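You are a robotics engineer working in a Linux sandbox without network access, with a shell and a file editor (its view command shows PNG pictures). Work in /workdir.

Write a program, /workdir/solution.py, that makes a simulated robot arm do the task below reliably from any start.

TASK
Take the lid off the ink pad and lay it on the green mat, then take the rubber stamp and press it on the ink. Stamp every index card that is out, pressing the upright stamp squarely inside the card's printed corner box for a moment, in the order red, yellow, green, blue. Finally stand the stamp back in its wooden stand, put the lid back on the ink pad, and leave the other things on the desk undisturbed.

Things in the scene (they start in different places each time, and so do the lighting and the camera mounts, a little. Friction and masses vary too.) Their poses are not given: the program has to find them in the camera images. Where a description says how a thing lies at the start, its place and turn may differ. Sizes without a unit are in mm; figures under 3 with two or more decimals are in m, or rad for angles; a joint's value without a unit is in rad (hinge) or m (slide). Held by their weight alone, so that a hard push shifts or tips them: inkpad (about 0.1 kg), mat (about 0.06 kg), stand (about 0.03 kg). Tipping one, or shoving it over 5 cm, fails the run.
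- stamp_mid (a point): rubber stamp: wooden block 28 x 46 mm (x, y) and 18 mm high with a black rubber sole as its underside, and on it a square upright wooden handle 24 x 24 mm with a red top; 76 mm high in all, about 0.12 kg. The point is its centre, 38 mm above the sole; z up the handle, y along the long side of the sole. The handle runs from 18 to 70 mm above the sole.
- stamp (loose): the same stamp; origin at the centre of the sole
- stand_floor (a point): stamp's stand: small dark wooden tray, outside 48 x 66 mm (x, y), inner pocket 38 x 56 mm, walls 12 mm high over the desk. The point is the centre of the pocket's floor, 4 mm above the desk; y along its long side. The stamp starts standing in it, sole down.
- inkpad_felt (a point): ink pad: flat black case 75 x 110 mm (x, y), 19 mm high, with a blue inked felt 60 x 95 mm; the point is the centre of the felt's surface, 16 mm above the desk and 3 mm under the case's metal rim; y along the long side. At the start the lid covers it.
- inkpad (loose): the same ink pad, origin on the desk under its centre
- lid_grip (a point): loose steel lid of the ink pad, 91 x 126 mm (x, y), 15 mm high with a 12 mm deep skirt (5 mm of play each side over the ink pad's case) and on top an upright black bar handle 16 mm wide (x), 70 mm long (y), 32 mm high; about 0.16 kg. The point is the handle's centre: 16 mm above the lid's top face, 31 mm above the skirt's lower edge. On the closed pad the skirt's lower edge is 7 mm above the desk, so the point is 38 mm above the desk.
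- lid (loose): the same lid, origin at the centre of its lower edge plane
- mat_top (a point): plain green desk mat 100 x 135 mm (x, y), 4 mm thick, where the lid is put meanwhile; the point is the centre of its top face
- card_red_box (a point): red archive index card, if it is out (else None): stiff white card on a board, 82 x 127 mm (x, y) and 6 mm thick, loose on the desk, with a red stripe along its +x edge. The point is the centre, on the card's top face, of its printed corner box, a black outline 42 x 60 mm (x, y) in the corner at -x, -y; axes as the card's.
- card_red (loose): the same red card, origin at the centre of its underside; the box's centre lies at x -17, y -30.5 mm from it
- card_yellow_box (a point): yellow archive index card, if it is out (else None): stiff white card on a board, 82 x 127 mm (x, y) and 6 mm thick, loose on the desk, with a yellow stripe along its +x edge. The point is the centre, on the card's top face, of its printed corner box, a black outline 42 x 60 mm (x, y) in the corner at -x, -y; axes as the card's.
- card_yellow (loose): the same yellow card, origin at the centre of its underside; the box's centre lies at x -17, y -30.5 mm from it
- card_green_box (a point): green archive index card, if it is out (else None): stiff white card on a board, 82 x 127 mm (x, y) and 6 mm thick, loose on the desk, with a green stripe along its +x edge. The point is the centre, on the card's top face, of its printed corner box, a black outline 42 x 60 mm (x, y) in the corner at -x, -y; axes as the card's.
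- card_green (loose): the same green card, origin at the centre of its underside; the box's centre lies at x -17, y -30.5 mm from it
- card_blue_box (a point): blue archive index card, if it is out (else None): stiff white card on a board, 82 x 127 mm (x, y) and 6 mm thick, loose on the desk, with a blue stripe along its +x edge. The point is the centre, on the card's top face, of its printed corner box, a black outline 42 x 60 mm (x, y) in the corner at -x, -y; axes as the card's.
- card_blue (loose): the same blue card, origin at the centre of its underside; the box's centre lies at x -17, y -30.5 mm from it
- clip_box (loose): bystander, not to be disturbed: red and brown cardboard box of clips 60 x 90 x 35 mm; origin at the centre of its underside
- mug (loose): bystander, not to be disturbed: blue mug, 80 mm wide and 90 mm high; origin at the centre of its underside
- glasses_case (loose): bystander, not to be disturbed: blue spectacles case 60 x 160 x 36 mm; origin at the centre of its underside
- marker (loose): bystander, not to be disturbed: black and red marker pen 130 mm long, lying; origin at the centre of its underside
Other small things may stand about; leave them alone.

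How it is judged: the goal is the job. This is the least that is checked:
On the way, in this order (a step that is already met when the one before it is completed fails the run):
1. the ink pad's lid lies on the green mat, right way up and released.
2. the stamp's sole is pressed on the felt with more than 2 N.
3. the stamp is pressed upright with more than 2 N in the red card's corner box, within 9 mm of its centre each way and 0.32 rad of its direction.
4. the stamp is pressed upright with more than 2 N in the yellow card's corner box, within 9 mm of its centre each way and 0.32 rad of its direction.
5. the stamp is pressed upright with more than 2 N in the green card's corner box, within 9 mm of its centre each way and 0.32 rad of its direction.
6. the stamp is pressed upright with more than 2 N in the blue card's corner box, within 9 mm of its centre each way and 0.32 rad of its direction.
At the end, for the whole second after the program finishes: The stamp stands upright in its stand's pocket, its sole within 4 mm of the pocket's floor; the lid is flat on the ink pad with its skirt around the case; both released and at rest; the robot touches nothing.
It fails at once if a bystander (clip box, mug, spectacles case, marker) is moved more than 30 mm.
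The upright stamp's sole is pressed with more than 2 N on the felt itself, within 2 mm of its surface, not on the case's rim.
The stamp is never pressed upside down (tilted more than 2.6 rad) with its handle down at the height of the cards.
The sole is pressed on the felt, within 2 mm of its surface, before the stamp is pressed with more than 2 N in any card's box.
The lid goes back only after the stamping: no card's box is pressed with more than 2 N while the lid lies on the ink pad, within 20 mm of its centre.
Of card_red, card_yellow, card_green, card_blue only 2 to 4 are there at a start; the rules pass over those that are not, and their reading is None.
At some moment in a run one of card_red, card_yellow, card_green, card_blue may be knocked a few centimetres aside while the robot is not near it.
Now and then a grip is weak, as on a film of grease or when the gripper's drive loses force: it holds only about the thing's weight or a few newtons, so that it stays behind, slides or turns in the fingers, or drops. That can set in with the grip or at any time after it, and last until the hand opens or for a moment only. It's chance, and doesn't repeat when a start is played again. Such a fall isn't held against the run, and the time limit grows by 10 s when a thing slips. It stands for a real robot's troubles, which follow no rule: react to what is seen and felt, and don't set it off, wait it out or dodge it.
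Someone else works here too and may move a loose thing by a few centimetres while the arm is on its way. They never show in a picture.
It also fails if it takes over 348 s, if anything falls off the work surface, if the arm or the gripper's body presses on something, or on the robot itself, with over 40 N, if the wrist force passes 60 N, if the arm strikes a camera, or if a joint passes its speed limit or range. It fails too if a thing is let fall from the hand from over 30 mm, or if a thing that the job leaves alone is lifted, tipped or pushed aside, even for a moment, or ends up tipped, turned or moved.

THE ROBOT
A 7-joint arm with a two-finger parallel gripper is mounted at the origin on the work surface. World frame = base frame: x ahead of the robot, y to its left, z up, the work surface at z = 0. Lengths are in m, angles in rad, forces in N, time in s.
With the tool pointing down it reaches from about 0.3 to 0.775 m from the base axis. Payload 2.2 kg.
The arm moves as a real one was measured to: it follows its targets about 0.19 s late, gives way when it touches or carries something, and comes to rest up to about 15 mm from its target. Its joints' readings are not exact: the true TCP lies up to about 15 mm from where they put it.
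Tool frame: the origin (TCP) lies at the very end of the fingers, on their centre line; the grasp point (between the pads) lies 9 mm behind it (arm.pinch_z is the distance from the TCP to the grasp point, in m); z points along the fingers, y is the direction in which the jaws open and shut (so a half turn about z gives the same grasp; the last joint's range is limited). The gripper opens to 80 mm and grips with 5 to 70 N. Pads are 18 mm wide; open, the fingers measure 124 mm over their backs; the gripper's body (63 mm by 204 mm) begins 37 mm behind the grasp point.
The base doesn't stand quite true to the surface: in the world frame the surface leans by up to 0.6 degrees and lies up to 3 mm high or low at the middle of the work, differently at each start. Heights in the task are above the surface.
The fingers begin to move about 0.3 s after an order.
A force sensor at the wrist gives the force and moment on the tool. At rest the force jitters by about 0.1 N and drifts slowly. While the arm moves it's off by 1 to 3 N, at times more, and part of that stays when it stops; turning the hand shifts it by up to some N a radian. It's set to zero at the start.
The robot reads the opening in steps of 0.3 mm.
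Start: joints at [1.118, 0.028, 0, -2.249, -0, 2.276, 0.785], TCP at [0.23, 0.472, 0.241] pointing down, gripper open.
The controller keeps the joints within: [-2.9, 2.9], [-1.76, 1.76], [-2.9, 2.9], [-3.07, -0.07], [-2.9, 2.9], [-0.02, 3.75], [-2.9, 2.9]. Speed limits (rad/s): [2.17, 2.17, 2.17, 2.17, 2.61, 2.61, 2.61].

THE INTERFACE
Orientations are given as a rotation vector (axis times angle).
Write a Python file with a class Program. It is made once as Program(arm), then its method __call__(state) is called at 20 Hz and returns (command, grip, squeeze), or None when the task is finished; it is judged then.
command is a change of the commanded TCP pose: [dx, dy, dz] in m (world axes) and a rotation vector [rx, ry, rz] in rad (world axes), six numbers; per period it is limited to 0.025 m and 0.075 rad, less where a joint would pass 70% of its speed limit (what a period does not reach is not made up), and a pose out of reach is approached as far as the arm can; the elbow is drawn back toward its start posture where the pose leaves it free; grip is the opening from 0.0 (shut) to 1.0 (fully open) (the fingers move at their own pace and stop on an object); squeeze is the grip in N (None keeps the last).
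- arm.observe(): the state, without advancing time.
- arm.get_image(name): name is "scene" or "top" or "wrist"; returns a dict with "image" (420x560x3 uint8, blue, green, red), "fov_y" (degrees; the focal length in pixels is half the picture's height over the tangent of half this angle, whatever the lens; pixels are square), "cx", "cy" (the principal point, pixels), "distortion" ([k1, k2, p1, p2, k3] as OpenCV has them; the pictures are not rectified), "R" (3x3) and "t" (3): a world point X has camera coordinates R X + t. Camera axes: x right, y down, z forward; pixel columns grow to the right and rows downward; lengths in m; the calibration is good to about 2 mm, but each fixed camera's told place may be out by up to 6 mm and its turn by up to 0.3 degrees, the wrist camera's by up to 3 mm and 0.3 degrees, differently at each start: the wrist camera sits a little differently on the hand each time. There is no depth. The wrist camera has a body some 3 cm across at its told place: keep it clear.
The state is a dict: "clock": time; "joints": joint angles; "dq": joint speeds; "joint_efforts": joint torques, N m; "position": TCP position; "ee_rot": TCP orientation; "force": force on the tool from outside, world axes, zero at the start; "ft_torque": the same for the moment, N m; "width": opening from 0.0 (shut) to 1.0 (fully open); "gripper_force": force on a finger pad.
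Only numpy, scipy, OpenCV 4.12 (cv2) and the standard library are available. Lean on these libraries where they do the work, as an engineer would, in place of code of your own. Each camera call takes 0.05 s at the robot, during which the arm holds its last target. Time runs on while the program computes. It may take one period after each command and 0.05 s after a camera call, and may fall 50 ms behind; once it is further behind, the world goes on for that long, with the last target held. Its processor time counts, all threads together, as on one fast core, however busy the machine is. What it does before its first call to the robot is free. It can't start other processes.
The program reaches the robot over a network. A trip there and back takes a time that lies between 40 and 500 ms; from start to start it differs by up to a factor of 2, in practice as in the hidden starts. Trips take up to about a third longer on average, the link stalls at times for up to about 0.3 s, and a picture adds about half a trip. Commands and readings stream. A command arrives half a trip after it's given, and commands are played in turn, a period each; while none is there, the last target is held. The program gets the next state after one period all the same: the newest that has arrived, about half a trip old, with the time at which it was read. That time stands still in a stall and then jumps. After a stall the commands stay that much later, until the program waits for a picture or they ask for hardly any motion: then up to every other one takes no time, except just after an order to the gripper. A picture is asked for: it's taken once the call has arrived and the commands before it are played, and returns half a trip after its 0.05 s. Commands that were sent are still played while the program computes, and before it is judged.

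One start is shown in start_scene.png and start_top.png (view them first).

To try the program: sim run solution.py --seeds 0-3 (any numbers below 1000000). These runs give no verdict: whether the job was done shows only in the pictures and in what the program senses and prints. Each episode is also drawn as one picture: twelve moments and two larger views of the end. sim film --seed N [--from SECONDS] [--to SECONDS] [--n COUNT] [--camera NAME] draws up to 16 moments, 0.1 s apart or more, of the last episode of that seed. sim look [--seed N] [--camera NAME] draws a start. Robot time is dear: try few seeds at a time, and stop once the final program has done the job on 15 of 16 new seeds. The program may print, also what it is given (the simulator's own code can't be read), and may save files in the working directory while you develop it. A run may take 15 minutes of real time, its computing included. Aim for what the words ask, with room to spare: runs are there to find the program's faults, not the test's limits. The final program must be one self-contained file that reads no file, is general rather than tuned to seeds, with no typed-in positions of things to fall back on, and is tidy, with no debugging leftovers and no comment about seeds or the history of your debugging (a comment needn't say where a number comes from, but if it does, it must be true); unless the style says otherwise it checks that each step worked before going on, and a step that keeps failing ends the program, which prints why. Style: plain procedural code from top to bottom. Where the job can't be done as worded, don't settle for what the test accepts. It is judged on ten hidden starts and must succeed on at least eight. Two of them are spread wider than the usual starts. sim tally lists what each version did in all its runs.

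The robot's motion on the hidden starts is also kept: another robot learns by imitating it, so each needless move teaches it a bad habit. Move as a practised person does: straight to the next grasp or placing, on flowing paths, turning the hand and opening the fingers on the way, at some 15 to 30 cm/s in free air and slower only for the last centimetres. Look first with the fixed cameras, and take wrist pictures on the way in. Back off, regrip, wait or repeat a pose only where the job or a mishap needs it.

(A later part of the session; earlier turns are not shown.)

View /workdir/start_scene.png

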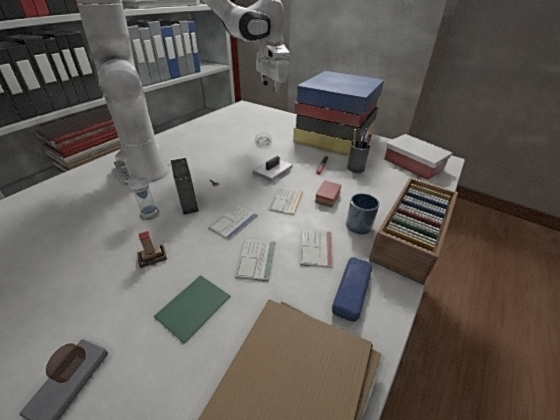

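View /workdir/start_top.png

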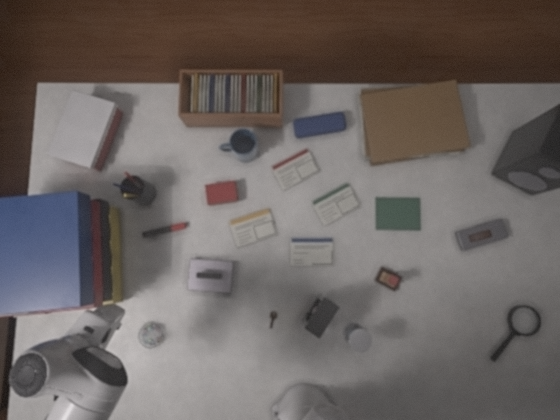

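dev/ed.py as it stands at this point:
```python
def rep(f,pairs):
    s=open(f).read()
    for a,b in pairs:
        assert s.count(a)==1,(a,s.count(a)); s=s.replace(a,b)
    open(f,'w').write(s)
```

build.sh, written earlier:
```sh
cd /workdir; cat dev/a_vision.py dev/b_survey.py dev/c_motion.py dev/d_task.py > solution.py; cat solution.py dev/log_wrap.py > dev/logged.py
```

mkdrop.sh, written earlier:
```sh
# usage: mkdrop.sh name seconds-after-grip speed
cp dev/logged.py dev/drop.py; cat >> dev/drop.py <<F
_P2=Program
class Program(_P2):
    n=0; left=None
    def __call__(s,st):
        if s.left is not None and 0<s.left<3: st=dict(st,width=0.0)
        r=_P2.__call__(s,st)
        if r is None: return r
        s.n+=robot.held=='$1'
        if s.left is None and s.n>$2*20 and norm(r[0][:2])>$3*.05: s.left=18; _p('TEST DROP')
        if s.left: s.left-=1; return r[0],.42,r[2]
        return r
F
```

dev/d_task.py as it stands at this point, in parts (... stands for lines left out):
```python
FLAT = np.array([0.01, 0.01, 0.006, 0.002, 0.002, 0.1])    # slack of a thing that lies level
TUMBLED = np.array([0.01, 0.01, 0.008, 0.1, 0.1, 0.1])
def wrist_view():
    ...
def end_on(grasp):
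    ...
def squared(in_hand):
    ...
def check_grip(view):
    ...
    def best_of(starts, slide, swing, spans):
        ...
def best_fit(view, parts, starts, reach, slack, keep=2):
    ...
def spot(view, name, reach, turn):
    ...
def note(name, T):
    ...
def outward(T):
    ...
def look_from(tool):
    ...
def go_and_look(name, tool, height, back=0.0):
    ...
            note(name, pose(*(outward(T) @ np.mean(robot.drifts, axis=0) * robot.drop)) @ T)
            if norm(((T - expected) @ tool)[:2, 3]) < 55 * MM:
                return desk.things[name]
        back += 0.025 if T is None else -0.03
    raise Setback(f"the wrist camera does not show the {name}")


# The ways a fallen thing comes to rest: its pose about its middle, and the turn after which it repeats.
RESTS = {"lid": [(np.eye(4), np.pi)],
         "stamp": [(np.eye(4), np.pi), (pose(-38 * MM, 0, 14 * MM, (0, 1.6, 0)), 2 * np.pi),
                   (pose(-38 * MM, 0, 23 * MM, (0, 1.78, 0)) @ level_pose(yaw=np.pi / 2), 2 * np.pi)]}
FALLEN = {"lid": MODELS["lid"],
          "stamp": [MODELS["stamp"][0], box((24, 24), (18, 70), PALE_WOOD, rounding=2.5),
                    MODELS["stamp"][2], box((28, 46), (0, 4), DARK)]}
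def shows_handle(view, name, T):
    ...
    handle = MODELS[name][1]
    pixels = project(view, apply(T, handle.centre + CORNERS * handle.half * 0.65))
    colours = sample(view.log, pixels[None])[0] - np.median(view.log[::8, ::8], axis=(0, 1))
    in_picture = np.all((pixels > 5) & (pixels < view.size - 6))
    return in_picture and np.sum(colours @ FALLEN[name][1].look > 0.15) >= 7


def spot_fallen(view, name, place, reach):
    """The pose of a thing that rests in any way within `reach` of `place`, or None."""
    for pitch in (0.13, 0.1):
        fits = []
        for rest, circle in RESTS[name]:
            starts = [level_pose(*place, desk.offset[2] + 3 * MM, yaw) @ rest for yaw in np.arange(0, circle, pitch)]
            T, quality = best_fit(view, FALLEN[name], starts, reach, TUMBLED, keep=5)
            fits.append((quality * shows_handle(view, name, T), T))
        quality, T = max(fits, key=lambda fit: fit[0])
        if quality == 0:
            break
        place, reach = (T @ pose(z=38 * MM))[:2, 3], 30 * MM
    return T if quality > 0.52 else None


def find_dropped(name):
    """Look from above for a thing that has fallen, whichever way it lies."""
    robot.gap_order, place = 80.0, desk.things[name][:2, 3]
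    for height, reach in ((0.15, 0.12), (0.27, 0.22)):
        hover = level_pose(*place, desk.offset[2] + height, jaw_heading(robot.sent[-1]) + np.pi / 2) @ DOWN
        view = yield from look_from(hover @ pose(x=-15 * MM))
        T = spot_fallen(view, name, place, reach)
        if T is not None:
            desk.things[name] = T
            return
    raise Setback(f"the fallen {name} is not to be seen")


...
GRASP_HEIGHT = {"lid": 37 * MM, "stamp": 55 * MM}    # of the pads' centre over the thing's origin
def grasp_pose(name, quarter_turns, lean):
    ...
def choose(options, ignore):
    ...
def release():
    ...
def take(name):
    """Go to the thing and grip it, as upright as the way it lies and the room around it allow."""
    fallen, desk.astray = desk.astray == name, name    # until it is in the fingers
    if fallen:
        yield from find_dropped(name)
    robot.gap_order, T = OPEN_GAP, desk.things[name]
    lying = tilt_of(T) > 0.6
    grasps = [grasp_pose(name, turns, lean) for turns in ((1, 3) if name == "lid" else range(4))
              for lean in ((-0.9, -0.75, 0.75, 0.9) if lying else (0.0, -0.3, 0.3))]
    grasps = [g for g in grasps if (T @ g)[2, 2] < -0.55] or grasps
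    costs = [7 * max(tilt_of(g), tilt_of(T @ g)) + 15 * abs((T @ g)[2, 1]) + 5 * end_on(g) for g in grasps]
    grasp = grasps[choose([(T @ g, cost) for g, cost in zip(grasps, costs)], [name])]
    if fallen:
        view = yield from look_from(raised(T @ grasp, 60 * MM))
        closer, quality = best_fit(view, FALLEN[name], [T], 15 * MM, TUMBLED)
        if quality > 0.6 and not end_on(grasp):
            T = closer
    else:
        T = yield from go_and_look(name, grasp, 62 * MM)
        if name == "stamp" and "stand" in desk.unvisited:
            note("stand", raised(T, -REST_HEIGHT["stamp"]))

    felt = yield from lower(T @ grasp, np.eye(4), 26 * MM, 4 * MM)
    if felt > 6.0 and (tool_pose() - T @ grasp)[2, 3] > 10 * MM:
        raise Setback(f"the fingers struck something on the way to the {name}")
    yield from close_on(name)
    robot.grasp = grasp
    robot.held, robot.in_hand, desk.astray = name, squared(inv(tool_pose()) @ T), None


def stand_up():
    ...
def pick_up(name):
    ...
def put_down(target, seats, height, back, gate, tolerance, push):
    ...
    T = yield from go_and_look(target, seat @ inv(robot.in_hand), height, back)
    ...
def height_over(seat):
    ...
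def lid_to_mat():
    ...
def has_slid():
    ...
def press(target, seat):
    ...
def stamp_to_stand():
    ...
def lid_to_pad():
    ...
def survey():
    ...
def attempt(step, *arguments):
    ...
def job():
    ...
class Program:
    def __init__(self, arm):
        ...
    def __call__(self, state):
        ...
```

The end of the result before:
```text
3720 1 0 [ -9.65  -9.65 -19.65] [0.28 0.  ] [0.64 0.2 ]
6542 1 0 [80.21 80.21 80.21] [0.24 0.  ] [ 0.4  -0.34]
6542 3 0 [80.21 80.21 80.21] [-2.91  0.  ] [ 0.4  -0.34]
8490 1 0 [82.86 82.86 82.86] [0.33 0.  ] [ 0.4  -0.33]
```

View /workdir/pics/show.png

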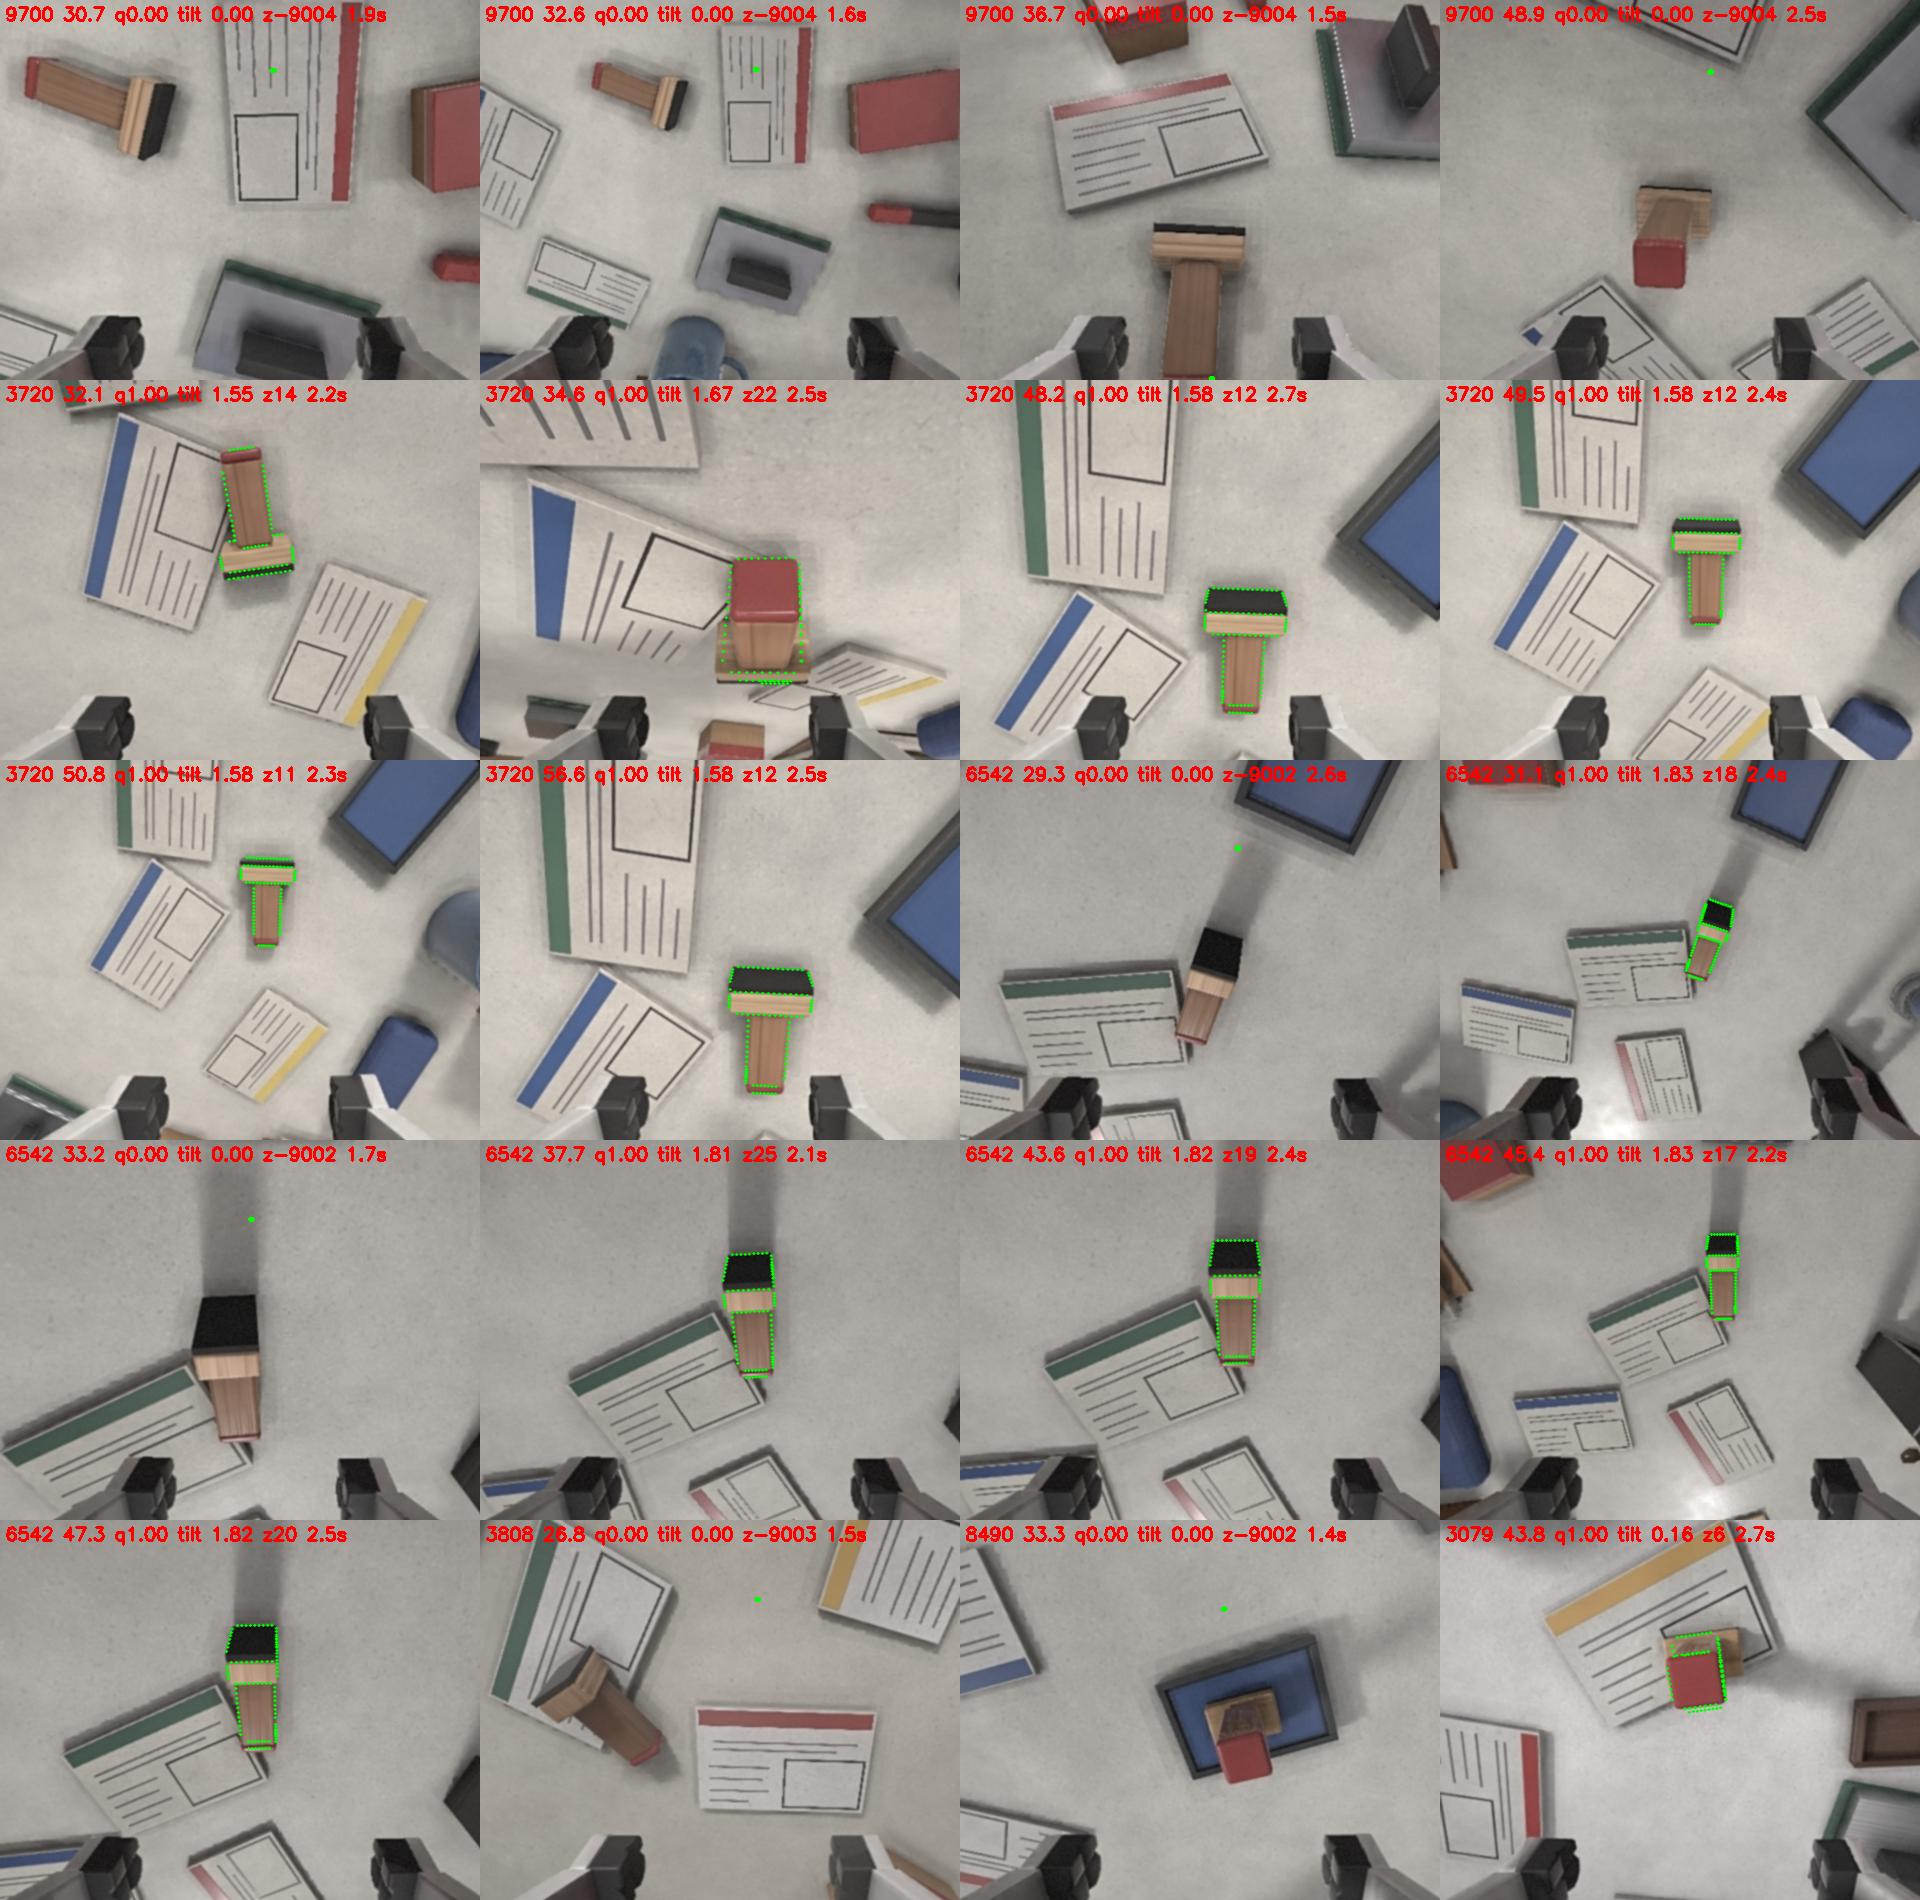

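```bash
cd /workdir && python3 - <<'E'
import sys,re; sys.path.insert(0,'dev')
from ed import rep
s=open('dev/d_task.py').read()
a=s.index("# The ways a fallen"); b=s.index("def find_dropped")
s=s[:a]+'''# The ways a fallen thing comes to rest: model, pose about its middle, turn after which it looks the same.
LYING_STAMP = [MODELS["stamp"][0], box((24, 24), (18, 70), PALE_WOOD, rounding=2.5),
               MODELS["stamp"][2], box((28, 46), (0, 4), DARK)]
RESTS = {"lid": [(MODELS["lid"], np.eye(4), np.pi)],
         "stamp": [(MODELS["stamp"], np.eye(4), np.pi),
                   (LYING_STAMP, pose(-38 * MM, 0, 14 * MM, (0, 1.6, 0)), 2 * np.pi),
                   (LYING_STAMP, pose(-38 * MM, 0, 23 * MM, (0, 1.78, 0)) @ level_pose(yaw=np.pi / 2), 2 * np.pi)]}


def spot_fallen(view, name, place):
    """The pose of a thing that rests in any way near `place`, or None."""
    b, g, r = cv2.split(view.log - np.median(view.log[::8, ::8], axis=(0, 1)).astype(np.float32))
    wood = ((r - b > 0.2) & (r - b < 0.9)).astype(np.float32)
    searches = [(place, 0.13)]
    if name == "stamp":
        patches = sample(np.pad(wood[1:-1, 1:-1], 1), project(view, DESK + (0, 0, 25 * MM)))
        patches = cv2.morphologyEx(patches, cv2.MORPH_OPEN, np.ones((5, 5), np.uint8)) > 0.5
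        places = sorted((T[:2, 3] for T in blobs(patches, (30, 125), (15, 70))), key=lambda p: norm(p - place))
        searches = [(p, 0.04) for p in places[:3]] + searches
    for (x, y), reach in searches:
        fits = []
        for parts, rest, circle in RESTS[name]:
            starts = [level_pose(x, y, desk.offset[2] + 4 * MM, yaw) @ rest for yaw in np.arange(0, circle, 0.14)]
            T, quality = best_fit(view, parts, starts, reach, TUMBLED, keep=4)
            handle = project(view, apply(T, parts[1].centre + CORNERS * parts[1].half * 0.6))
            in_picture = np.all((handle > 5) & (handle < view.size - 6))
            fits.append((quality * (in_picture and (name == "lid" or sample(wood, handle[None]).mean() > 0.6)), T))
        quality, T = max(fits, key=lambda fit: fit[0])
        if quality > 0.55:
            return T
    return None


'''+s[b:]
open('dev/d_task.py','w').write(s)
rep('dev/d_task.py',[("    for height, reach in ((0.15, 0.12), (0.27, 0.22)):","    for height in (0.15, 0.27):"),("spot_fallen(view, name, place, reach)\n","spot_fallen(view, name, place)\n"),
("best_fit(view, FALLEN[name], [T]","best_fit(view, LYING_STAMP if lying else MODELS[name], [T]"),
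("    b, g, r = cv2.split(view.log - np","    b, _, r = cv2.split(view.log - np")])
E
sh dev/build.sh; cat > dev/ly2.py <<'E'
import sys; sys.path.insert(0,'dev')
from lying import *
def f(v,x,y):
    T=spot_fallen(v,'stamp',np.array((x,y))); return (T,1) if T is not None else (pose(.5,0,-9),0)
run(f)
E
python3 dev/ly2.py
```

View /workdir/pics/show.png

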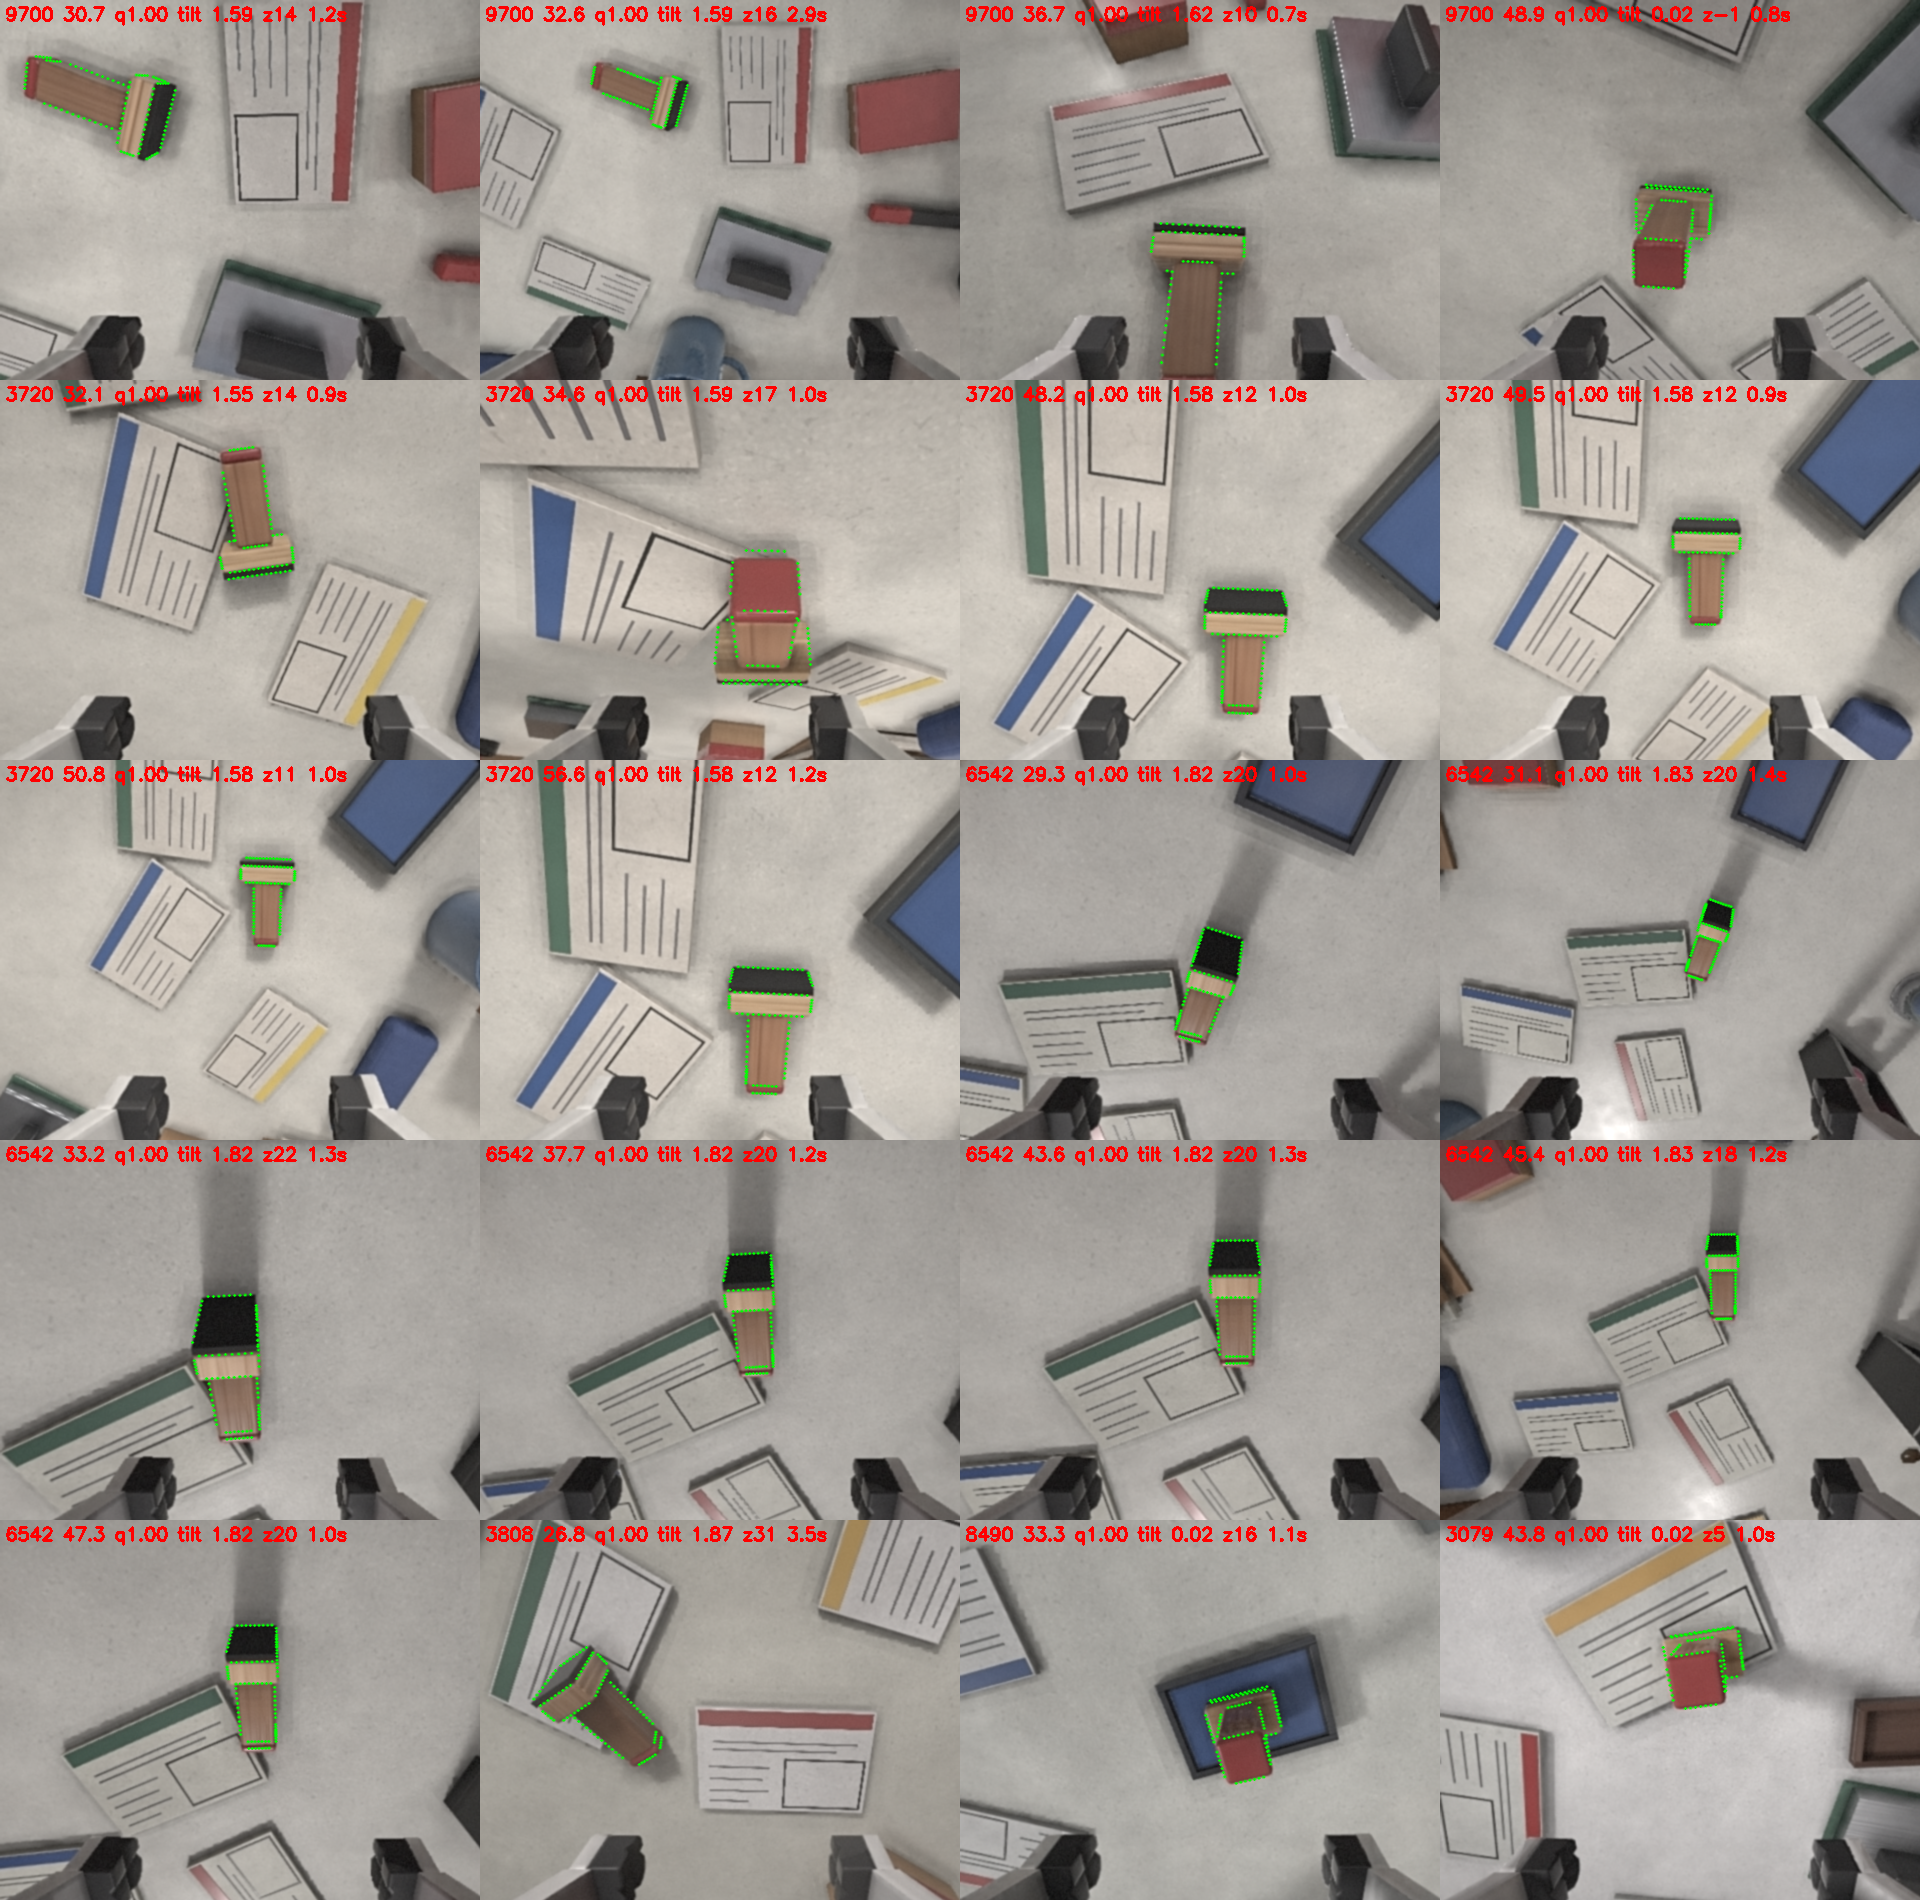

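```bash
cd /workdir && sh dev/mkdrop.sh stamp 6 .15; sim run dev/drop.py --seeds 10-12 | grep -v "lower\|OFF"; sh dev/mkdrop.sh lid 1.2 .15; sim run dev/drop.py --seeds 13-14 | grep -v "lower\|OFF"
```

```text
seed 10: ran (81.84 s, 2.97 s of it while the program computed)
  peaks (forces smoothed over 0.04 s; joint_speed as a share of its limit): {'wrist_N': 8.3, 'joint_speed': 0.51}; upsets: ['card_green knocked at 20.5 s']
  printed:
      4.2 lid q0.94 d[6.0 -9.9 9.0 -2 -1 9]
      6.9      gripped lid 15.6 -5.9 -1.7 -3.3 -6 13 13 lean -0.30 
     10.2 mat q0.83 d[-5.4 -0.7 -7.0 -0 0 13] hand[2.7 -1.4 -3.5 5 4 -2]
     16.8 stamp q0.87 d[2.1 7.2 0.5 -0 -0 -71]
     19.3      gripped stamp 23.6 0.9 -0.5 1.1 -6 -3 9 lean 0.00 
     21.3 pad q0.94 d[-2.7 -3.0 -3.0 -0 0 11] hand[0.5 -1.4 4.0 2 -6 -1]
     26.9 yellow q1.00 d[-5.7 -0.9 -2.9 -0 -0 18] hand[0.5 -1.3 4.0 1 -10 -0]
     30.4 TEST DROP
    31.4 s: the stamp slipped out of the fingers
     32.9 stamp q0.85 d[-7.9 12.0 11.7 -1336 1176 1234]
     32.9 stamp q0.71 d[-8.2 12.2 20.6 136 -2393 -1949]
     35.7 stamp q0.79 d[3.7 4.6 4.4 5 28 -1]
     38.0      gripped stamp 24.1 5.9 -1.2 9.4 -3 -1 11 lean 0.78 across
     49.2 stamp q0.88 d[7.0 -7.1 6.3 -0 -0 -15]
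     51.8      gripped stamp 23.6 0.5 0.1 1.8 4 1 2 lean 0.00 across
     54.1 green q0.98 d[46.4 -3.3 -1.9 -0 0 11] hand[0.0 -0.9 0.5 -2 -8 -1]
     59.0 blue q1.00 d[-2.4 5.9 -1.1 -0 0 -43] hand[0.6 -0.9 -0.3 1 3 -1]
     63.5 stand q1.00 d[3.4 1.9 1.0 0 -0 -5] hand[1.4 -0.9 -1.9 -2 11 -1]
     70.6 lid q0.84 d[-1.2 -3.2 1.7 -1 2 -14]
     73.1      gripped lid 15.6 1.8 0.0 1.2 1 1 5 lean 0.00 
     76.0 pad q1.00 d[0.6 2.7 -1.1 -0 0 15] hand[-0.5 -1.6 2.4 -0 -5 -2]
     80.4 lid q0.76 d[1.5 -3.0 0.6 -44 6 3]
    80.4 s: done, stamped yellow, green, blue
    log 3720 drift 6.6 21.3 0.0
seed 11: ran (76.02 s, 2.77 s of it while the program computed)
  peaks (forces smoothed over 0.04 s; joint_speed as a share of its limit): {'wrist_N': 7.28, 'joint_speed': 0.48}; upsets: ['card_green knocked at 23.7 s']
  printed:
      5.5 lid q0.85 d[4.6 -12.1 3.0 -0 -1 26]
      8.1      gripped lid 15.6 -0.2 -0.8 0.8 4 -3 17 lean 0.00 
     11.5 mat q0.75 d[13.0 8.0 -6.2 -0 0 -1] hand[2.3 1.3 2.2 -2 -19 1]
     18.2 stamp q0.62 d[7.6 5.8 -0.7 -0 -0 14]
     20.7      gripped stamp 23.6 1.3 0.4 1.5 6 11 1 lean 0.00 
     24.2 pad q0.99 d[-2.6 3.1 -1.1 -0 -0 6] hand[-0.1 1.5 0.8 -1 7 0]
     27.5 TEST DROP
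    28.5 s: the stamp slipped out of the fingers
     29.8 stamp q0.70 d[-18.3 -86.8 19.2 -34 -115 3039]
     29.8 stamp q0.76 d[-33.6 -160.7 30.9 -1222 1245 1158]
     29.8 stamp q0.56 d[-16.9 -69.1 30.9 1701 -93 -220]
     31.5 stamp q0.86 d[-3.2 1.4 -1.3 3 15 -5]
     33.8      gripped stamp 23.6 1.7 -0.0 0.1 -1 7 2 lean 0.00 
     36.1 red q1.00 d[-6.2 2.1 -0.5 -0 -0 18] hand[-1.5 1.3 -0.9 -0 -4 -0]
     40.9 yellow q1.00 d[0.0 1.7 0.8 -0 -0 12] hand[-1.4 1.2 -1.2 2 -4 -0]
     45.9 green q0.99 d[48.0 11.2 -0.3 -0 -0 8] hand[-1.5 1.2 -1.0 1 -1 -0]
     50.2 blue q0.96 d[-3.7 -7.5 2.8 -0 -0 5] hand[-1.2 1.3 -1.5 1 -9 -0]
     56.2 stand q0.91 d[0.3 -1.1 3.5 -0 -0 5] hand[-1.5 1.3 -1.1 0 -8 0]
     63.9 lid q0.87 d[4.9 3.1 2.9 -1 -1 -7]
     66.5      gripped lid 15.6 0.9 0.8 0.8 -10 -5 -9 lean 0.00 
     70.1 pad q1.00 d[4.2 -3.8 -1.2 -0 0 3] hand[-4.4 1.4 3.0 -2 -4 6]
     74.5 lid q0.75 d[0.1 -3.0 0.3 -8 -4 3]
    74.5 s: done, stamped red, yellow, green, blue
    log 6542 drift 10.5 26.5 0.0
seed 12: ran (103.12 s, 5.19 s of it while the program computed)
  peaks (forces smoothed over 0.04 s; joint_speed as a share of its limit): {'wrist_N': 6.91, 'joint_speed': 0.49}; upsets: ['card_yellow knocked at 15.2 s']
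  printed:
      5.0 lid q0.74 d[1.1 -6.3 6.4 -1 -1 -19]
      7.6      gripped lid 15.6 2.0 -0.1 0.6 2 -1 -4 lean 0.00 
      9.6 mat q0.93 d[-0.1 -4.8 0.6 0 -0 28] hand[1.3 0.6 -0.8 1 -12 -2]
     15.8 stamp q0.81 d[7.0 1.5 -4.0 -1 -1 -40]
     18.4      gripped stamp 23.6 0.7 0.6 0.6 -9 -4 -7 lean 0.00 
     21.6 pad q0.81 d[-0.1 -2.8 0.8 -0 0 8] hand[1.8 0.4 -0.4 3 -27 -1]
     25.3 TEST DROP
    26.3 s: the stamp slipped out of the fingers
     27.7 stamp q0.70 d[49.7 149.1 16.6 1483 1057 -1422]
     27.7 stamp q0.70 d[22.5 66.1 26.2 327 2319 1806]
     27.7 stamp q0.52 d[27.6 82.9 6.3 -19 19 2830]
     27.7 stamp q0.62 d[88.5 135.6 3.6 1145 1254 -1093]
     27.7 stamp q0.71 d[22.6 66.1 25.9 324 2319 1811]
     30.4 stamp q0.87 d[53.2 155.0 22.2 1493 1004 -1362]
     30.4 stamp q0.80 d[47.6 142.1 31.0 1766 -316 -151]
     33.7 stamp q0.35 d[2.1 11.8 -2.4 56 19 -32]
     36.0      gripped stamp 23.9 0.8 1.9 0.5 1 4 4 lean -0.78 
     47.9 stamp q0.47 d[2.4 -8.5 -2.7 0 0 -60]
     49.1 stamp q0.40 d[-10.5 14.1 -1.4 -0 0 -81]
     50.5 stamp q0.38 d[-9.7 11.2 -1.6 0 0 1178]
    50.5 s: the wrist camera does not show the stamp
     52.0 stamp q0.61 d[-9.7 13.3 12.7 85 38 -64]
     52.0 stamp q0.85 d[-25.5 44.4 35.4 1518 864 -47]
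     54.9 stamp q0.80 d[-4.3 -2.7 -5.2 -16 38 8]
     57.3      gripped stamp 23.9 1.4 -0.5 2.0 2 -6 2 lean -0.78 
     67.3 stamp q0.81 d[-4.4 -5.4 -4.2 -1 -1 14]
     69.8      gripped stamp 23.6 1.2 0.7 0.4 -8 1 -2 lean 0.00 
     71.3 yellow q1.00 d[83.2 15.4 2.9 -0 -0 13] hand[0.3 0.1 -0.4 2 0 -1]
     72.6 yellow q1.00 d[-1.1 -4.3 -1.6 -0 -0 -12] hand[0.3 0.0 -0.8 3 -5 -1]
     78.5 blue q1.00 d[-3.1 -7.6 0.3 0 0 15] hand[0.5 -0.0 -1.2 4 -8 -1]
     84.1 stand q0.98 d[0.8 2.0 4.2 0 0 11] hand[0.5 -0.2 -0.9 5 -2 -1]
     91.8 lid q0.77 d[-0.4 -2.6 -0.6 -1 1 8]
     94.2      gripped lid 15.6 1.0 -0.8 1.5 7 -2 13 lean 0.00 
     96.2 pad q0.92 d[1.8 0.4 -1.4 -0 0 15] hand[0.2 0.8 2.0 -2 -25 9]
    101.7 lid q0.73 d[-0.7 -3.4 -1.7 -34 6 -5]
    101.7 s: done, stamped yellow, blue
    log 1667 drift 5.7 29.0 0.0
seed 10 drawn, picture: /workdir/pics/film_84_10.png
seed 11 drawn, picture: /workdir/pics/film_84_11.png
seed 12 drawn, picture: /workdir/pics/film_84_12.png
3 run
seed 13: ran (70.53 s, 2.25 s of it while the program computed)
  peaks (forces smoothed over 0.04 s; joint_speed as a share of its limit): {'wrist_N': 8.39, 'joint_speed': 0.47}; upsets: ['mat was moved 32 mm at 10.2 s', 'card_yellow knocked at 50.7 s']
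  printed:
      5.4 lid q0.88 d[-1.9 -13.0 7.2 -2 -0 5]
      8.0      gripped lid 15.6 0.7 -0.6 0.6 8 -1 17 lean 0.00 
      9.2 TEST DROP
    10.2 s: the lid slipped out of the fingers
     11.8 lid q0.78 d[0.3 -39.3 5.9 -29 -8 408]
     13.2 lid q0.85 d[-0.7 2.3 -0.7 3 2 3]
     15.7      gripped lid 15.6 1.5 0.2 0.7 -3 2 1 lean 0.00 
     17.9 mat q0.96 d[-8.8 -23.9 -2.4 -0 -0 27] hand[1.5 2.0 1.4 -0 11 -0]
     23.7 stamp q0.70 d[15.7 9.1 3.3 -0 0 -109]
     26.3      gripped stamp 23.6 1.8 0.9 0.7 -6 -1 0 lean 0.00 
     30.8 pad q0.81 d[-0.5 -2.7 -1.0 -0 0 11] hand[-2.0 2.1 1.9 2 -6 -0]
     36.3 yellow q1.00 d[1.2 3.7 -4.7 -0 -0 29] hand[-2.0 1.8 1.9 1 -1 -1]
     40.9 green q0.95 d[-3.2 -4.6 -1.9 -0 -0 23] hand[-2.2 2.2 2.1 0 -2 -0]
     46.1 blue q0.99 d[-2.3 -3.4 -0.5 -0 -0 14] hand[-2.3 2.1 2.2 0 -1 -0]
     51.9 stand q0.89 d[6.2 -2.9 -0.9 0 0 5] hand[-2.8 2.0 2.9 -1 -2 -0]
     58.8 lid q0.85 d[2.5 -0.7 1.1 1 -1 8]
     61.2      gripped lid 15.6 1.5 0.4 1.6 -6 -1 2 lean 0.00 
     64.7 pad q0.99 d[0.6 1.2 -1.1 -0 -0 18] hand[0.5 2.1 2.6 -1 -6 -6]
     69.1 lid q0.87 d[-0.1 -3.4 -1.7 -17 0 -17]
    69.1 s: done, stamped yellow, green, blue
    log 0114 drift 4.1 29.6 0.0
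seed 14: ran (61.92 s, 2.09 s of it while the program computed)
  peaks (forces smoothed over 0.04 s; joint_speed as a share of its limit): {'wrist_N': 7.92, 'joint_speed': 0.49}; upsets: ['card_green knocked at 47.5 s']
  printed:
      3.8 lid q0.82 d[16.5 -11.0 7.6 -1 -1 10]
      6.4      gripped lid 15.6 1.3 1.4 0.3 2 3 2 lean 0.00 
      7.6 TEST DROP
    8.6 s: the lid slipped out of the fingers
      9.9 lid q0.80 d[22.5 32.7 -2.7 -25 24 3094]
     11.2 lid q0.79 d[0.0 3.1 3.9 38 20 -3]
     13.6      gripped lid 15.6 1.6 0.0 0.6 -13 0 2 lean 0.00 
     16.1 mat q0.63 d[-14.4 -2.6 -5.2 -0 0 11] hand[0.7 1.7 4.6 -4 -9 4]
     22.4 stamp q0.73 d[8.8 2.5 -3.2 -0 -0 -98]
     24.9      gripped stamp 23.6 0.6 0.1 1.3 -8 -4 3 lean 0.00 
     26.6 pad q0.90 d[3.4 -1.1 -1.9 -0 -0 4] hand[1.0 1.0 0.7 4 -0 -2]
     32.7 red q1.00 d[-10.2 -3.1 0.8 -0 0 26] hand[1.3 1.6 -0.0 0 -11 -1]
     37.3 green q0.83 d[-4.2 0.4 0.4 -0 -0 9] hand[1.4 1.6 -0.5 -0 -14 -1]
     41.6 stand q0.97 d[0.4 0.6 1.1 0 0 11] hand[1.0 1.8 -0.6 -1 -20 -1]
     48.9 lid q0.79 d[-0.4 -0.1 3.2 -0 1 2]
     51.3      gripped lid 15.6 0.9 -0.6 1.5 4 -3 5 lean 0.00 
     54.7 pad q0.94 d[-0.3 1.9 -2.0 0 -0 10] hand[-1.6 1.3 4.1 1 -13 5]
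     60.4 lid q0.88 d[3.8 -3.3 -0.3 -48 -25 -3]
    60.4 s: done, stamped red, green
    log 2396 drift 5.9 29.9 0.0
seed 13 drawn, picture: /workdir/pics/film_86_13.png
seed 14 drawn, picture: /workdir/pics/film_86_14.png
2 run
```

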